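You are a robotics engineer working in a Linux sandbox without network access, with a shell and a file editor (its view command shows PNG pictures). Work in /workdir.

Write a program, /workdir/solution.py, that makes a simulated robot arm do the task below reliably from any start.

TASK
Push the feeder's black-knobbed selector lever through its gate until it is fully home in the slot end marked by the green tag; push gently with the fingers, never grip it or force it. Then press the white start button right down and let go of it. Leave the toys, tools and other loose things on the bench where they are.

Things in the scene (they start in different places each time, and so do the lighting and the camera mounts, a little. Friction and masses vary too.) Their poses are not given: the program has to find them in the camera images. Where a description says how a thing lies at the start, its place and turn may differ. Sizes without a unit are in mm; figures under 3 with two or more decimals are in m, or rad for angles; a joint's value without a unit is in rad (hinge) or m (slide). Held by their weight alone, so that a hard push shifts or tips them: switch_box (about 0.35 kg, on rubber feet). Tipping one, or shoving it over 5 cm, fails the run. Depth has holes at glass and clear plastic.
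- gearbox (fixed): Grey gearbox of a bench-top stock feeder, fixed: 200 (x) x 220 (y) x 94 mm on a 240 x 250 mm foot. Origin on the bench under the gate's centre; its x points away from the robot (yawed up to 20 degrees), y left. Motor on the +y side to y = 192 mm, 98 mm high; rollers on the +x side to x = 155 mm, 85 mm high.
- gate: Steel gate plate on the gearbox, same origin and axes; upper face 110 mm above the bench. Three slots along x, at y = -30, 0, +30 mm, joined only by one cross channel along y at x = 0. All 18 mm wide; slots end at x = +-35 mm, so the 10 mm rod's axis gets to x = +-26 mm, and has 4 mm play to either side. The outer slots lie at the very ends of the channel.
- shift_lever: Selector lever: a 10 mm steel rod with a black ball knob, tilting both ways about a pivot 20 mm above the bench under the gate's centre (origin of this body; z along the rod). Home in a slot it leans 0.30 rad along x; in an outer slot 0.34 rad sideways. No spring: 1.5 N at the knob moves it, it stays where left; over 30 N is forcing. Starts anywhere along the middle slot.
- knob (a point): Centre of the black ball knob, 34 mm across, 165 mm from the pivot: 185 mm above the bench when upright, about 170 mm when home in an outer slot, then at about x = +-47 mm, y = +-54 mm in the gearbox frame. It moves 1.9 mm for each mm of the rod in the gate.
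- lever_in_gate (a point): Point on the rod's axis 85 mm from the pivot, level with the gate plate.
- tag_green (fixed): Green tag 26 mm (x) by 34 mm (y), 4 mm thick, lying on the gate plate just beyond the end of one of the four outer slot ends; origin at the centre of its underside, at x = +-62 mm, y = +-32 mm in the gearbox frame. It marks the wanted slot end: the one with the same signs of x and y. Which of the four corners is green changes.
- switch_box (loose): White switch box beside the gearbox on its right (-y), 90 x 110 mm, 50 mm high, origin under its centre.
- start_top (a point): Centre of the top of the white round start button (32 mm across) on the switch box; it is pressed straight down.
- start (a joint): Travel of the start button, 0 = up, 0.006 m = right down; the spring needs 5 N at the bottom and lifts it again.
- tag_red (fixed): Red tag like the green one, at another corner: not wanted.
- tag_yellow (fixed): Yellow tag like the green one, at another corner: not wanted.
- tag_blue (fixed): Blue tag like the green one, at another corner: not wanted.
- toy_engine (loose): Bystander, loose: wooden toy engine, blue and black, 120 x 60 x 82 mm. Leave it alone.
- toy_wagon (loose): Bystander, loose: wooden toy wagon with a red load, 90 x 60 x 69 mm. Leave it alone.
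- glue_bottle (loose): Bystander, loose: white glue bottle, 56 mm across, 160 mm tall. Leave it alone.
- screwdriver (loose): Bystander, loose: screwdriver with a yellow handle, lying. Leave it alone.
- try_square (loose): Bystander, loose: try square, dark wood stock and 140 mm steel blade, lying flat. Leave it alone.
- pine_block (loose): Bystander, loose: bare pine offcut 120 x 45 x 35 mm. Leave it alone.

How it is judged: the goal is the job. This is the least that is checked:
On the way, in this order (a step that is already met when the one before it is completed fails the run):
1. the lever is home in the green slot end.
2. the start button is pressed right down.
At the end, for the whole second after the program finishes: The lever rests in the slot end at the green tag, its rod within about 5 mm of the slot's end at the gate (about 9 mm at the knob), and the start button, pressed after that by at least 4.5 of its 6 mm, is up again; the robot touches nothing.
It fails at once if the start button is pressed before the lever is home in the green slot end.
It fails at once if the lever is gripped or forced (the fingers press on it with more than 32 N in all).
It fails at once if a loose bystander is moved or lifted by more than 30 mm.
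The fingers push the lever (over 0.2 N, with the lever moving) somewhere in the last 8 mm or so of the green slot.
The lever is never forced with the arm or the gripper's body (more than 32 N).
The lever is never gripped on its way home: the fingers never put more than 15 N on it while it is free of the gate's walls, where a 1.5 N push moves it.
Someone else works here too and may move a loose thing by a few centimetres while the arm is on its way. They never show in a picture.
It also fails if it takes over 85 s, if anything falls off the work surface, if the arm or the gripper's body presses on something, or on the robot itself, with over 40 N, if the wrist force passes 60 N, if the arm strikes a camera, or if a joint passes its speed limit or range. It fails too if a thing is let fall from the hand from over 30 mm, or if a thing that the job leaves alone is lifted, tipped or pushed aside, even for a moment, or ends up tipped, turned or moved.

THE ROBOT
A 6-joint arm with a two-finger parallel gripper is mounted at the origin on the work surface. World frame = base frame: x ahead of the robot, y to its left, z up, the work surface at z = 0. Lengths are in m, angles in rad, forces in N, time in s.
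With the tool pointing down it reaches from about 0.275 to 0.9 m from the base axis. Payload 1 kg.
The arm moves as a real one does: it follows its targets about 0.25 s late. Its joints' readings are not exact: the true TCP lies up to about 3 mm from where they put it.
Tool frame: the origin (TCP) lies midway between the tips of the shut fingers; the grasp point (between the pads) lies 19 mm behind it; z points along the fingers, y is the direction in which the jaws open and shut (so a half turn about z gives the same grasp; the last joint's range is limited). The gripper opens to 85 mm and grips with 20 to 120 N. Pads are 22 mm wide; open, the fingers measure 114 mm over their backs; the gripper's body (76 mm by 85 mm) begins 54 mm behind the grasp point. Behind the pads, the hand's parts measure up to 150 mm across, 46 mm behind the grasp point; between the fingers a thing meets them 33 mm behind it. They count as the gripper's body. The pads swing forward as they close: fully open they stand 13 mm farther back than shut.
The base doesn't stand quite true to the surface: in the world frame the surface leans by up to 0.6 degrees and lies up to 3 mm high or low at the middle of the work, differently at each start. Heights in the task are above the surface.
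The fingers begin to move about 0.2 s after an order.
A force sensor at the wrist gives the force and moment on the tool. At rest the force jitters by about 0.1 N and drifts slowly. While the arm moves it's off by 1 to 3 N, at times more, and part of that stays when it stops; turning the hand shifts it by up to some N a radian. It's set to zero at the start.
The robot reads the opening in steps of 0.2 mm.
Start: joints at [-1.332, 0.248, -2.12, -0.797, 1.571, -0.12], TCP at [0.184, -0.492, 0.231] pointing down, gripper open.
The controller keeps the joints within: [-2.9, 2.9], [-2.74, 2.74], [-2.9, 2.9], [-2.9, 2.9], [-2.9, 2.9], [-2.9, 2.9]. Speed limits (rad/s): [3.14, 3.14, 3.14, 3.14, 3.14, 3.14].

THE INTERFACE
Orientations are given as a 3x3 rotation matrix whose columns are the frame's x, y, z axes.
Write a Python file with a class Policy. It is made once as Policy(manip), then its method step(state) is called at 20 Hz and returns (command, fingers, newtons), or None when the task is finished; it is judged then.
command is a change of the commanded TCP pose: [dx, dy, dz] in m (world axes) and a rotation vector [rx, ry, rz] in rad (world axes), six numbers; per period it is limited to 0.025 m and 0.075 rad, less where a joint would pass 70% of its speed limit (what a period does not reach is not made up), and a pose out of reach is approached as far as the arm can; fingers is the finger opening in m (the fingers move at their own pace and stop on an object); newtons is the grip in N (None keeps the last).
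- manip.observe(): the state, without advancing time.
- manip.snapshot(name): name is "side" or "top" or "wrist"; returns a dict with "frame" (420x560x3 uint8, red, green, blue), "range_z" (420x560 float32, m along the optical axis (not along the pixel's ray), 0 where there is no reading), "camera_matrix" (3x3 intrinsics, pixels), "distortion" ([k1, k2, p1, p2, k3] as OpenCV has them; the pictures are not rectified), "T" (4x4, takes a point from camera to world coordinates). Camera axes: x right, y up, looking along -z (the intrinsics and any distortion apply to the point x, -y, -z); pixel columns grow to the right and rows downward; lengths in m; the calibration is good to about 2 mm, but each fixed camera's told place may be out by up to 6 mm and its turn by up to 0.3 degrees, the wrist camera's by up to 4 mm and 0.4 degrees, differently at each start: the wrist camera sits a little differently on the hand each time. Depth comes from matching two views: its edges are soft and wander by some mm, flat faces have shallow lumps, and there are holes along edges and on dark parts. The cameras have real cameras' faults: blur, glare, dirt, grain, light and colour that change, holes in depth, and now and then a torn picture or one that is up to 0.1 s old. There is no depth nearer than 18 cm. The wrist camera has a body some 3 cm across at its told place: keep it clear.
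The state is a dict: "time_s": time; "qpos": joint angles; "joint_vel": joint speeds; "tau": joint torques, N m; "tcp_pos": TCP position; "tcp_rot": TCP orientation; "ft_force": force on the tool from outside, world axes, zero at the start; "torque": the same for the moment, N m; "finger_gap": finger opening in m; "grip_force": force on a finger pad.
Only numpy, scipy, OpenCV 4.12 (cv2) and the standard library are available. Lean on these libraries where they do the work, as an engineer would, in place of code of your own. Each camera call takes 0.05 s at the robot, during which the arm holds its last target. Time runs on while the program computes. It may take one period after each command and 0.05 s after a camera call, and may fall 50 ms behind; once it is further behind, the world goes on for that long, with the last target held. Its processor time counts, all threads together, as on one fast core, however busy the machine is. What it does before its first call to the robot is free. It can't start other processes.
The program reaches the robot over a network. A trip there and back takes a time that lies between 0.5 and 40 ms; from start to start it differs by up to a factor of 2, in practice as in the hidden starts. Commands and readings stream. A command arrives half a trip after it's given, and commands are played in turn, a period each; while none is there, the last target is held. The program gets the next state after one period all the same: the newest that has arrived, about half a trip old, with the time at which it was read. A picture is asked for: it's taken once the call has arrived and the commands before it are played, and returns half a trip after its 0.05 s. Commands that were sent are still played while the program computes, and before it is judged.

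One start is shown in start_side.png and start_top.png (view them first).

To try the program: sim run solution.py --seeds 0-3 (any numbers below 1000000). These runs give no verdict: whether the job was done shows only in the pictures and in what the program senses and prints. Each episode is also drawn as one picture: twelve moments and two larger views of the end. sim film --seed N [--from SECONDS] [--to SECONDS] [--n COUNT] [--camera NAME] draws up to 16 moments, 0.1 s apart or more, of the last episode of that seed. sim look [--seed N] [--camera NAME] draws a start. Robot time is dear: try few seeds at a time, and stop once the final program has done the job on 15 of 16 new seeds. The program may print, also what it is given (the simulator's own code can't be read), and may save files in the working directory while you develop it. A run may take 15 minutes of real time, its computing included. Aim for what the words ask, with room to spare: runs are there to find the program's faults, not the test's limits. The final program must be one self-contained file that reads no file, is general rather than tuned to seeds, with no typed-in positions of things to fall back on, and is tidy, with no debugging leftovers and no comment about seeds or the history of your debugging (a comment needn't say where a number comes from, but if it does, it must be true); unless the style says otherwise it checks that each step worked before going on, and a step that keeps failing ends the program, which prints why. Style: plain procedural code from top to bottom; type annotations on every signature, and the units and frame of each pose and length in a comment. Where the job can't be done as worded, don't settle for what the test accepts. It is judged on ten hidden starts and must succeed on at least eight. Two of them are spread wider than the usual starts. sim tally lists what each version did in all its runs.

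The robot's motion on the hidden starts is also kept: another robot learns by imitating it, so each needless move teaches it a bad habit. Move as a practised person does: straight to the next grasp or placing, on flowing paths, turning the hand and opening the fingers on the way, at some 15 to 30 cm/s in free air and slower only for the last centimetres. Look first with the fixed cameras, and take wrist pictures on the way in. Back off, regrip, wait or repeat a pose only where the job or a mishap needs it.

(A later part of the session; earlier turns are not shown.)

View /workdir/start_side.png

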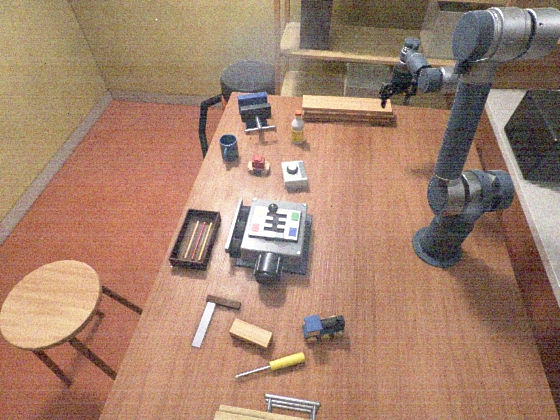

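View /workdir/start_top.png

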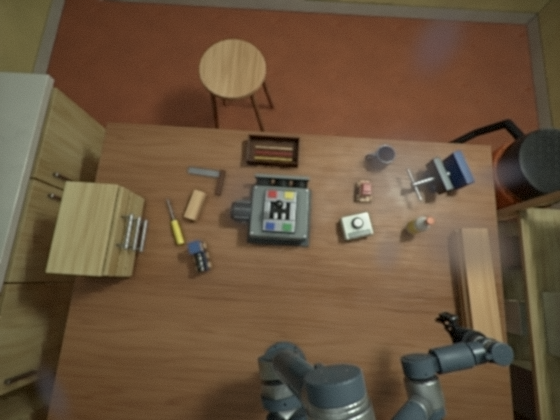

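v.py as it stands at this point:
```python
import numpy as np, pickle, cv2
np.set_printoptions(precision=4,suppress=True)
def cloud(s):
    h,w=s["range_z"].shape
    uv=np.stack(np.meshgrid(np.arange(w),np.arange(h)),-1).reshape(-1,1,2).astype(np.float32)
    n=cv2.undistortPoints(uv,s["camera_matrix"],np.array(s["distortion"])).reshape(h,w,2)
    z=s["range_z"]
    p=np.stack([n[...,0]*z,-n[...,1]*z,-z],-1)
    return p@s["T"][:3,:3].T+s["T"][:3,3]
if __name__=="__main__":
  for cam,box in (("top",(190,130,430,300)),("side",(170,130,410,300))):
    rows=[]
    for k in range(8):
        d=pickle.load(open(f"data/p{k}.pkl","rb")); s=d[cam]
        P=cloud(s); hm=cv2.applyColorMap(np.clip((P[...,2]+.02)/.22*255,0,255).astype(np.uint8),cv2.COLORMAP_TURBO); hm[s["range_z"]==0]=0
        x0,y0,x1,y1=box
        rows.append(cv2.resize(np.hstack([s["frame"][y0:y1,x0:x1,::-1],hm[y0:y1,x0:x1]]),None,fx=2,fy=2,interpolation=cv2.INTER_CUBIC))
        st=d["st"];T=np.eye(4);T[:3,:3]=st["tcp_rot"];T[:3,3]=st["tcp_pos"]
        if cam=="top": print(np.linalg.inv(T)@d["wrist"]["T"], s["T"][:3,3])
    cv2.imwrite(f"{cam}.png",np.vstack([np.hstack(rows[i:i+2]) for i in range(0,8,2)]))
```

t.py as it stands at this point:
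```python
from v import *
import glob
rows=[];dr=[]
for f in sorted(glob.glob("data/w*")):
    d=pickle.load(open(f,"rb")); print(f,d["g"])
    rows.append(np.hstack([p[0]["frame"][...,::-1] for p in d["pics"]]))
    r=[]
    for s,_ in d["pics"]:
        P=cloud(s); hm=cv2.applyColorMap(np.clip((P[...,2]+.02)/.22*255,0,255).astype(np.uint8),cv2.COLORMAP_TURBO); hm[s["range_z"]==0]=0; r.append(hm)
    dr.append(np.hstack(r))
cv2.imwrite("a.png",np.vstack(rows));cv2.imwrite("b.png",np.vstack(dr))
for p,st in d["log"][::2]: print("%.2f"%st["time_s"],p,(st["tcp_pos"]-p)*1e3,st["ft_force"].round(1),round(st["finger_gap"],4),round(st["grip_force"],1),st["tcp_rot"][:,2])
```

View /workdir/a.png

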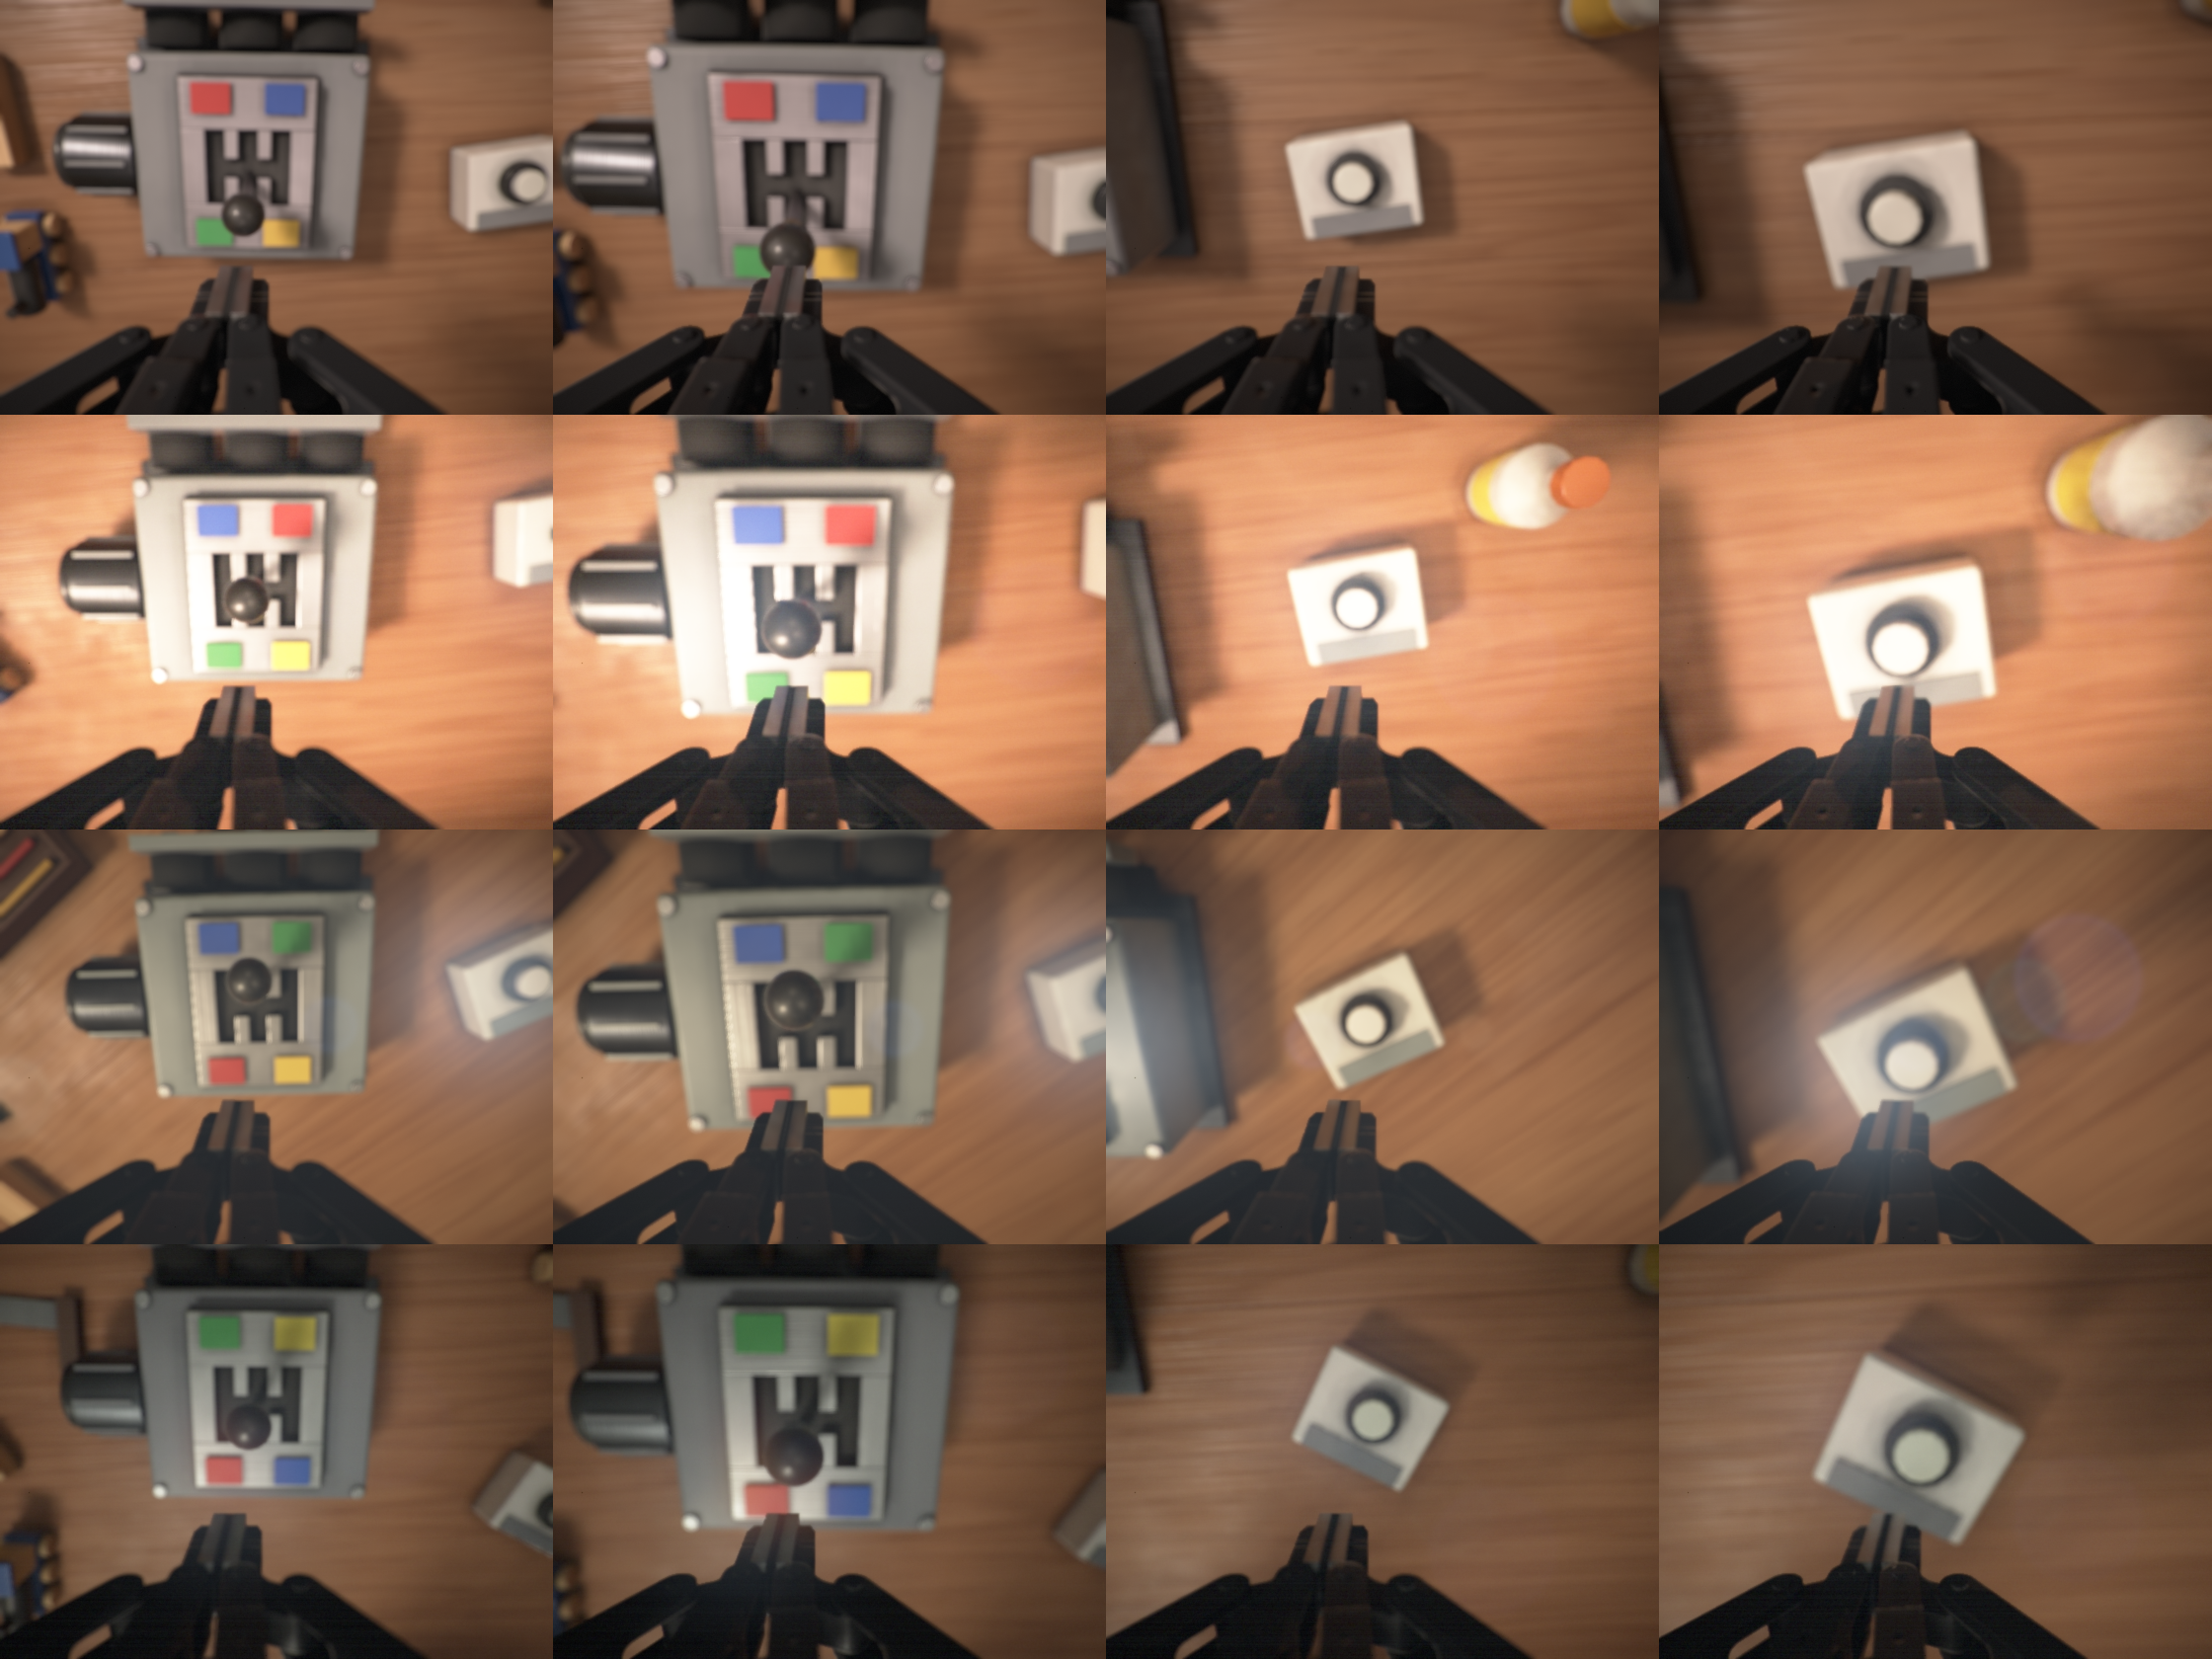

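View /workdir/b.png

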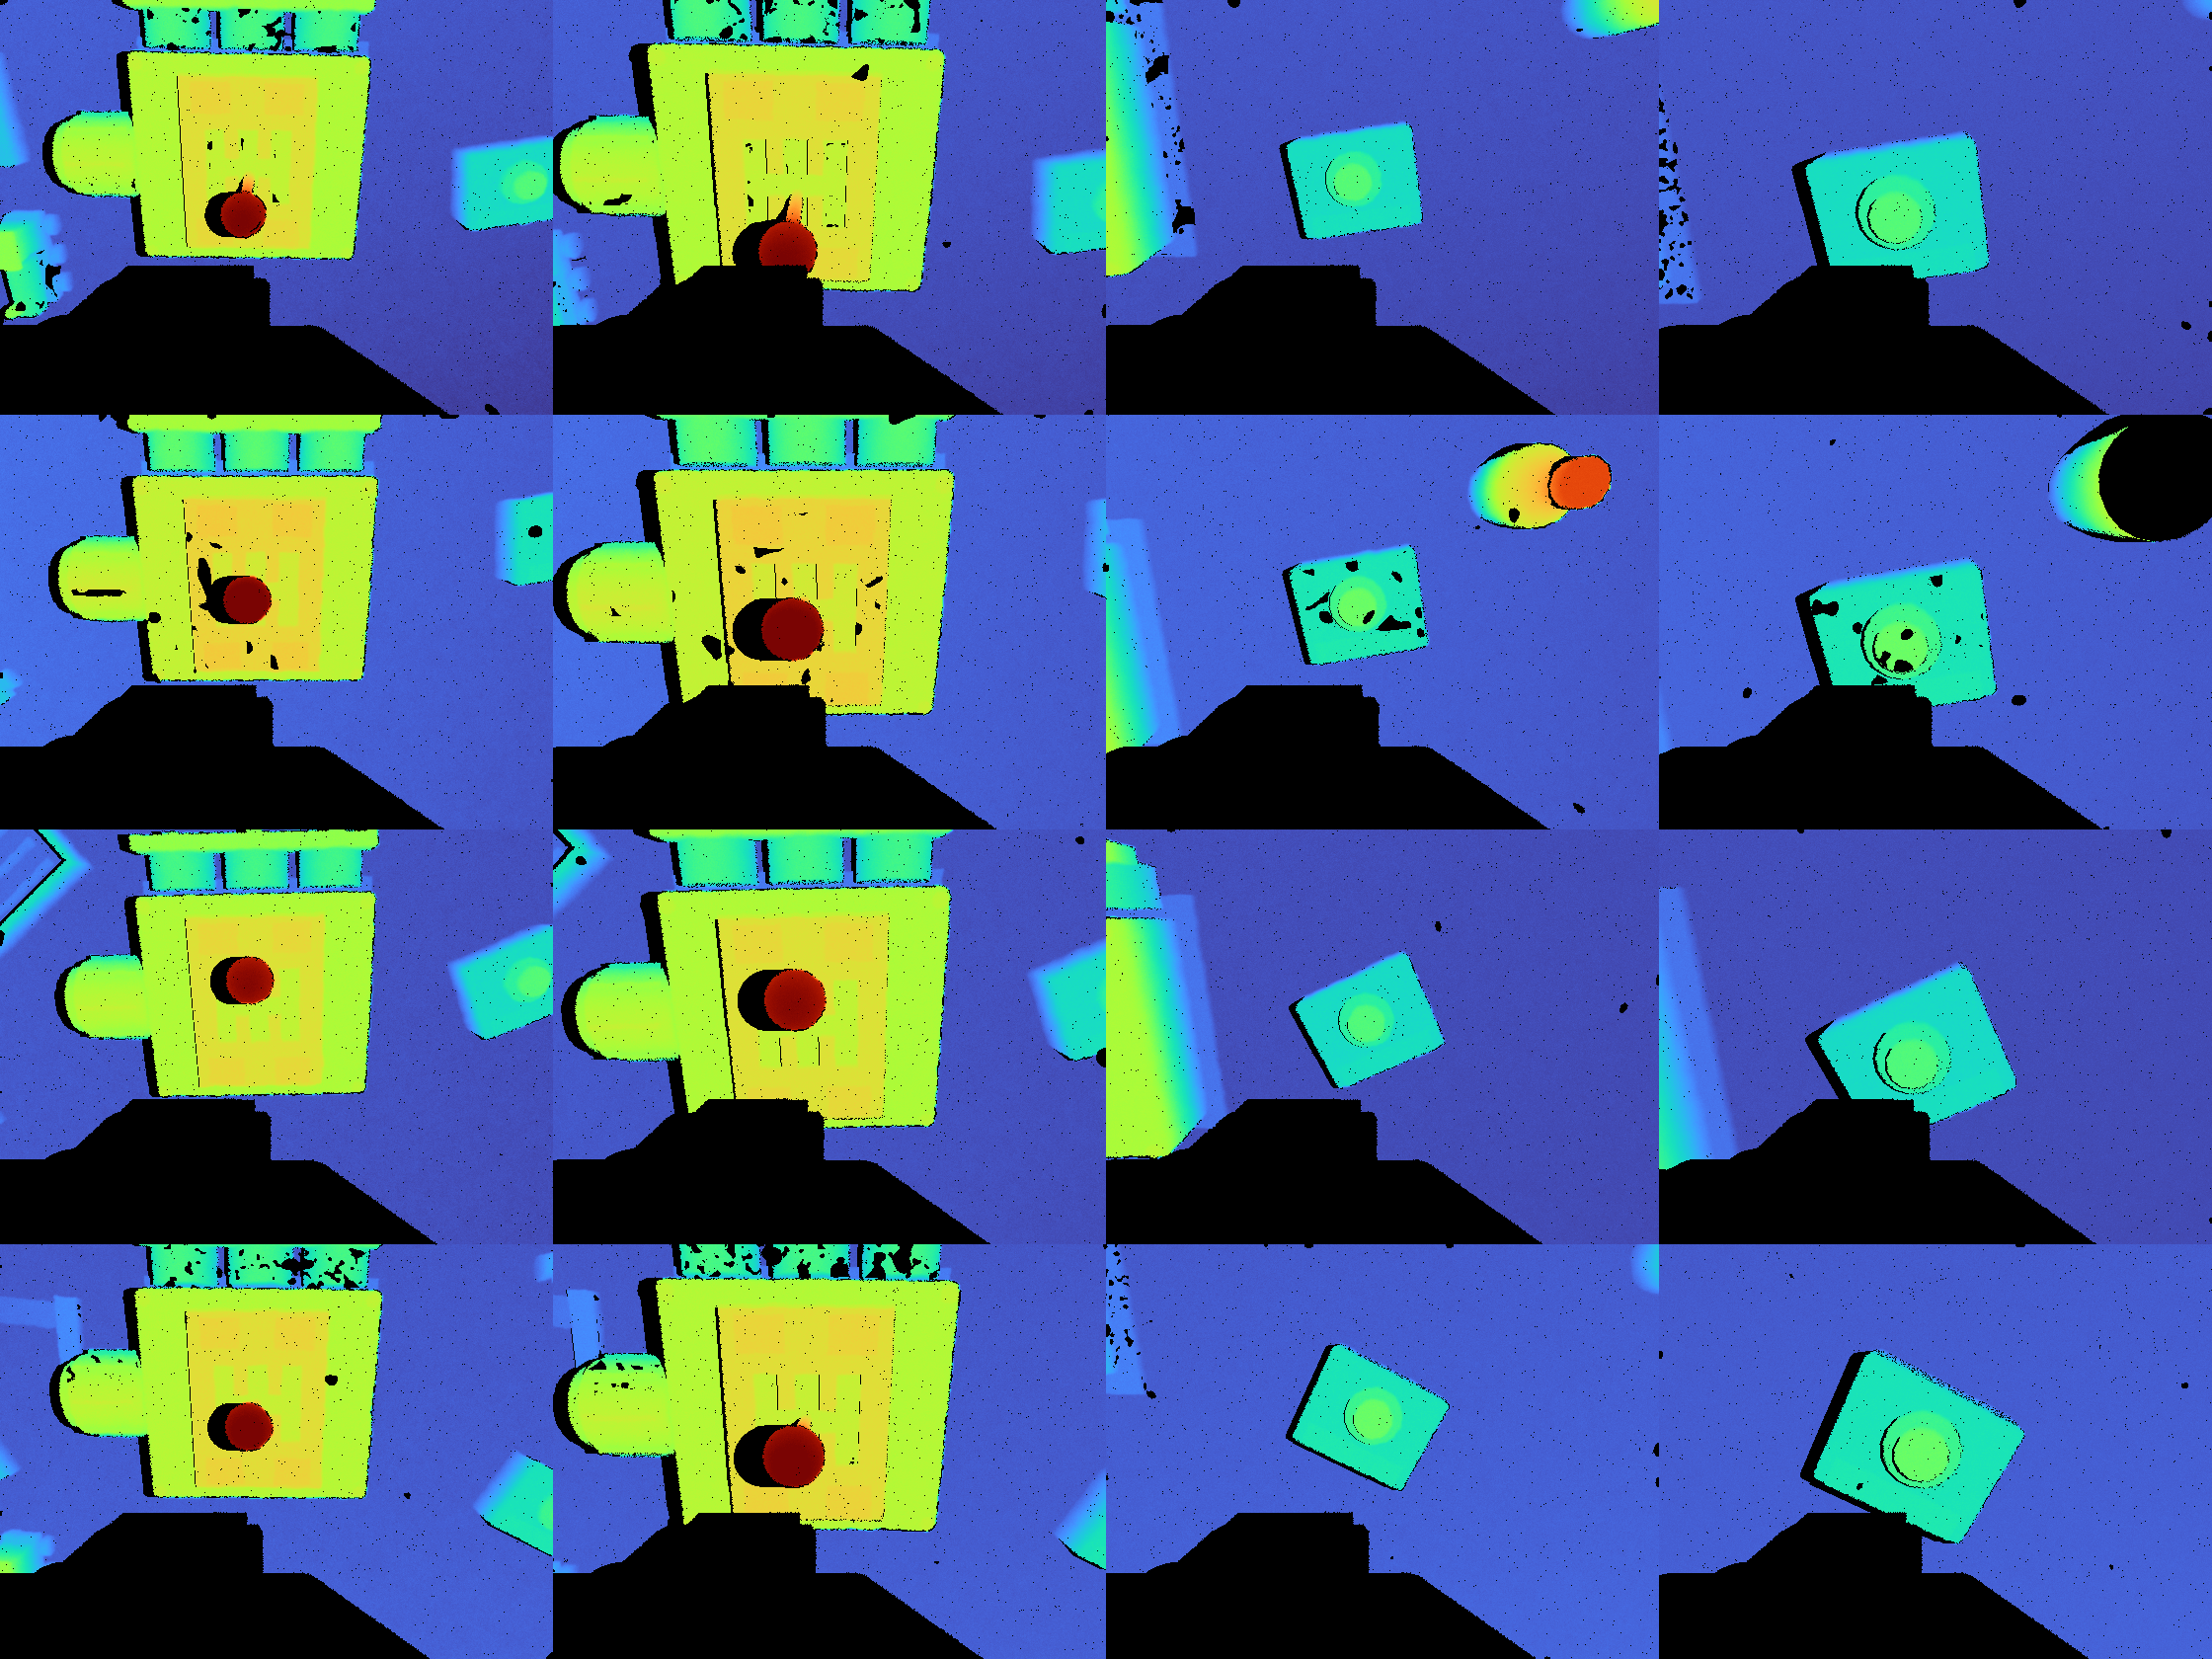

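```bash
cd /workdir; cat > t.py <<'E'
from v import *
import glob
from scipy.optimize import least_squares
for f in sorted(glob.glob("data/w*")):
    d=pickle.load(open(f,"rb")); g=d["g"]; print(f,g, d["pics"][0][0]["camera_matrix"].ravel()[[0,2,4,5]])
    p,st=d["log"][-1]; print(" cmd0",d["log"][0][1]["tcp_pos"]+st["tcp_pos"]-p, d["log"][0][1]["tcp_pos"])
    for s,st in d["pics"][:2]:
        P=cloud(s);ok=s["range_z"]>0; near=ok&(np.hypot(P[...,0]-g[0],P[...,1]-g[1])<.115)
        z=P[...,2]; zb=np.median(z[near&(z>.08)&(z<.103)]); zp=np.median(z[near&(z>zb+.012)&(z<zb+.019)])
        m=near&(z>zp-.004)&(z<zp+.008); m=cv2.morphologyEx(m.astype(np.uint8),cv2.MORPH_OPEN,np.ones((3,3)))>0
        r=cv2.minAreaRect((P[m][:,:2]*1e3).astype(np.float32)); 
        lab=cv2.cvtColor(s["frame"],cv2.COLOR_RGB2LAB).astype(float); ch=np.linalg.norm(lab[...,1:]-np.median(lab[m][:,1:],0),axis=-1)
        n,l,stt,_=cv2.connectedComponentsWithStats((m&(ch>18)).astype(np.uint8))
        tags=np.array([cv2.minAreaRect((P[l==i][:,:2]*1e3).astype(np.float32))[0] for i in range(1,n) if stt[i,4]>300])
        K=P[near&(z>zp+.06)]; c=least_squares(lambda c:np.linalg.norm(K-c,axis=1)-.017,K.mean(0)-[0,0,.01],loss="soft_l1",f_scale=.001)
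        print(" ",round(zb,4),round(zp,4),np.r_[r[0],r[1],r[2]].round(1),tags.mean(0).round(1),len(tags),c.x,np.std(c.fun).round(4),np.linalg.norm(c.x-[r[0][0]/1e3,r[0][1]/1e3,zp-.09]).round(4))
    for s,st in d["pics"][2:]:
        b=d["b"];P=cloud(s);ok=s["range_z"]>0; Q=P[ok&(np.hypot(P[...,0]-b[0],P[...,1]-b[1])<.05)]
        zb=np.median(Q[Q[:,2]>.04,2]);T=Q[Q[:,2]>zb+.012];c=np.median(T,0);rr=np.hypot(*(Q-c)[:,:2].T)
        print("  btn",round(zb,4),c,[round(1e3*float(np.median(Q[(rr>a)&(rr<a+.002),2])-zb),1) for a in np.arange(0,.03,.002)])
        hole=~ok; row=np.median(np.argmax(cv2.erode(hole.astype(np.uint8),np.ones((7,1)),anchor=(0,0))[240:,215:245],0))+240
        col=np.median([215+np.argmax(~hole[int(row)+k,215:]) for k in range(2,8)])
        pt=st["tcp_pos"]+st["tcp_rot"]@[.011,.0068,0]; q=(np.linalg.inv(s["T"])@np.r_[pt,1])[:3]*[1,-1,-1]
        print("  tip",col,row,cv2.projectPoints(q[None],np.zeros(3),np.zeros(3),s["camera_matrix"],np.array(s["distortion"]))[0].ravel())
ims=[]
for k in range(8):
    s=pickle.load(open(f"data/p{k}.pkl","rb"))["wrist"]; im=s["frame"][200:,:,::-1].copy(); im[s["range_z"][200:]==0,0]=160; ims.append(im)
cv2.imwrite("a.png",np.vstack([np.hstack(ims[i:i+2]) for i in range(0,8,2)]))
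E
python3 t.py
```

View /workdir/pics/film_12_1.png

```text
data/w4950.pkl [ 0.495   0.077  -3.      0.0369] [381.7333 279.5    383.3783 209.5   ]
 cmd0 [ 0.1848 -0.4918  0.2321] [ 0.1833 -0.4867  0.2244]
  0.0953 0.1111 [495.1  82.8 121.5 160.6  86.2] [494.6  83.1] 4 [0.4757 0.0825 0.1843] 0.0006 0.1644
  0.0952 0.111 [495.1  82.4 121.  159.7  85.9] [514.5  70.5] 3 [0.4754 0.0822 0.1843] 0.0005 0.1645
  btn 0.0505 [ 0.4554 -0.2131  0.0712] [20.8, 21.4, 21.1, 21.5, 21.4, 21.4, 20.9, 15.8, 11.9, 11.7, 11.2, 7.4, -0.2, -0.6, -0.6]
  tip 257.0 269.0 [260.5678 262.1987]
  btn 0.0502 [ 0.4567 -0.2136  0.0712] [21.4, 21.6, 21.4, 21.5, 21.5, 21.3, 20.5, 18.0, 11.9, 11.7, 10.5, 9.3, -0.0, -0.5, -0.5]
  tip 257.5 269.0 [260.5711 262.1925]
data/w5070.pkl [ 0.507  0.041 -6.     0.038] [381.7333 279.5    383.3783 209.5   ]
 cmd0 [ 0.1846 -0.4917  0.2321] [ 0.1832 -0.4868  0.2244]
  0.0998 0.1158 [499.9  39.9 121.6 161.9  83.9] [500.1  38.9] 4 [0.5118 0.0407 0.1903] 0.0006 0.1649
  0.0997 0.1158 [500.5  39.1 121.  161.   83.9] [502.1  38.3] 4 [0.512  0.0405 0.1903] 0.0005 0.1649
  btn 0.0551 [ 0.5205 -0.2929  0.0758] [21.4, 21.1, 21.2, 21.3, 21.3, 21.4, 20.5, 16.0, 11.8, 11.4, 10.7, 8.4, -0.2, -0.5, -0.8]
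  tip 259.5 274.0 [260.5224 262.1943]
  btn 0.0547 [ 0.5224 -0.2945  0.0756] [21.6, 21.8, 21.7, 21.7, 21.7, 20.9, 19.7, 12.7, 12.0, 11.2, 8.7, 0.5, 0.2, -0.3, -0.4]
  tip 217.0 249.5 [260.6076 262.202 ]
data/w5790.pkl [  0.579   -0.067  -39.       0.0554] [381.7333 279.5    383.3783 209.5   ]
 cmd0 [ 0.1846 -0.4918  0.232 ] [ 0.1832 -0.4867  0.2244]
  0.0947 0.1104 [571.2 -70.  122.3 161.3  52.2] [571.5 -69.9] 4 [ 0.6009 -0.0912  0.1811] 0.0006 0.1648
  0.0945 0.1103 [571.3 -69.6 121.3 160.9  51.9] [573.1 -71.1] 4 [ 0.6007 -0.0908  0.1812] 0.0005 0.1649
  btn 0.0492 [ 0.4079 -0.3045  0.0701] [21.5, 21.5, 21.3, 21.5, 21.4, 21.4, 21.0, 16.8, 11.7, 11.5, 11.0, 7.0, -0.2, -0.5, -0.4]
  tip 258.0 273.0 [260.4877 262.2022]
  btn 0.0489 [ 0.4088 -0.3047  0.0702] [21.6, 21.7, 21.6, 21.6, 21.6, 21.5, 20.5, 18.1, 11.8, 11.5, 10.3, 6.0, -0.2, -0.4, -0.6]
  tip 258.0 273.0 [260.5744 262.1792]
data/w5970.pkl [ 0.597   0.101  -3.      0.0454] [381.7333 279.5    383.3783 209.5   ]
 cmd0 [ 0.1847 -0.4918  0.232 ] [ 0.1833 -0.4872  0.2274]
  0.0963 0.1122 [602.4  97.6 122.1 161.1  86.5] [603.2  97.7] 4 [0.6026 0.101  0.1868] 0.0006 0.1647
  0.0963 0.1121 [602.1  97.3 121.1 161.8  86.7] [603.9  97.3] 4 [0.6025 0.1008 0.1869] 0.0006 0.1649
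  btn 0.0552 [ 0.454  -0.241   0.0756] [20.9, 20.8, 20.7, 20.6, 20.8, 20.8, 20.5, 17.5, 10.9, 10.6, 10.4, 7.9, -1.2, -1.4, -1.4]
  tip 250.0 272.0 [260.5054 262.1831]
  btn 0.0549 [ 0.4553 -0.2414  0.0754] [20.9, 20.6, 20.7, 20.7, 20.7, 20.8, 20.4, 17.4, 10.9, 10.6, 10.1, 9.2, -1.3, -1.5, -1.5]
  tip 251.0 271.0 [260.6722 262.2309]
```

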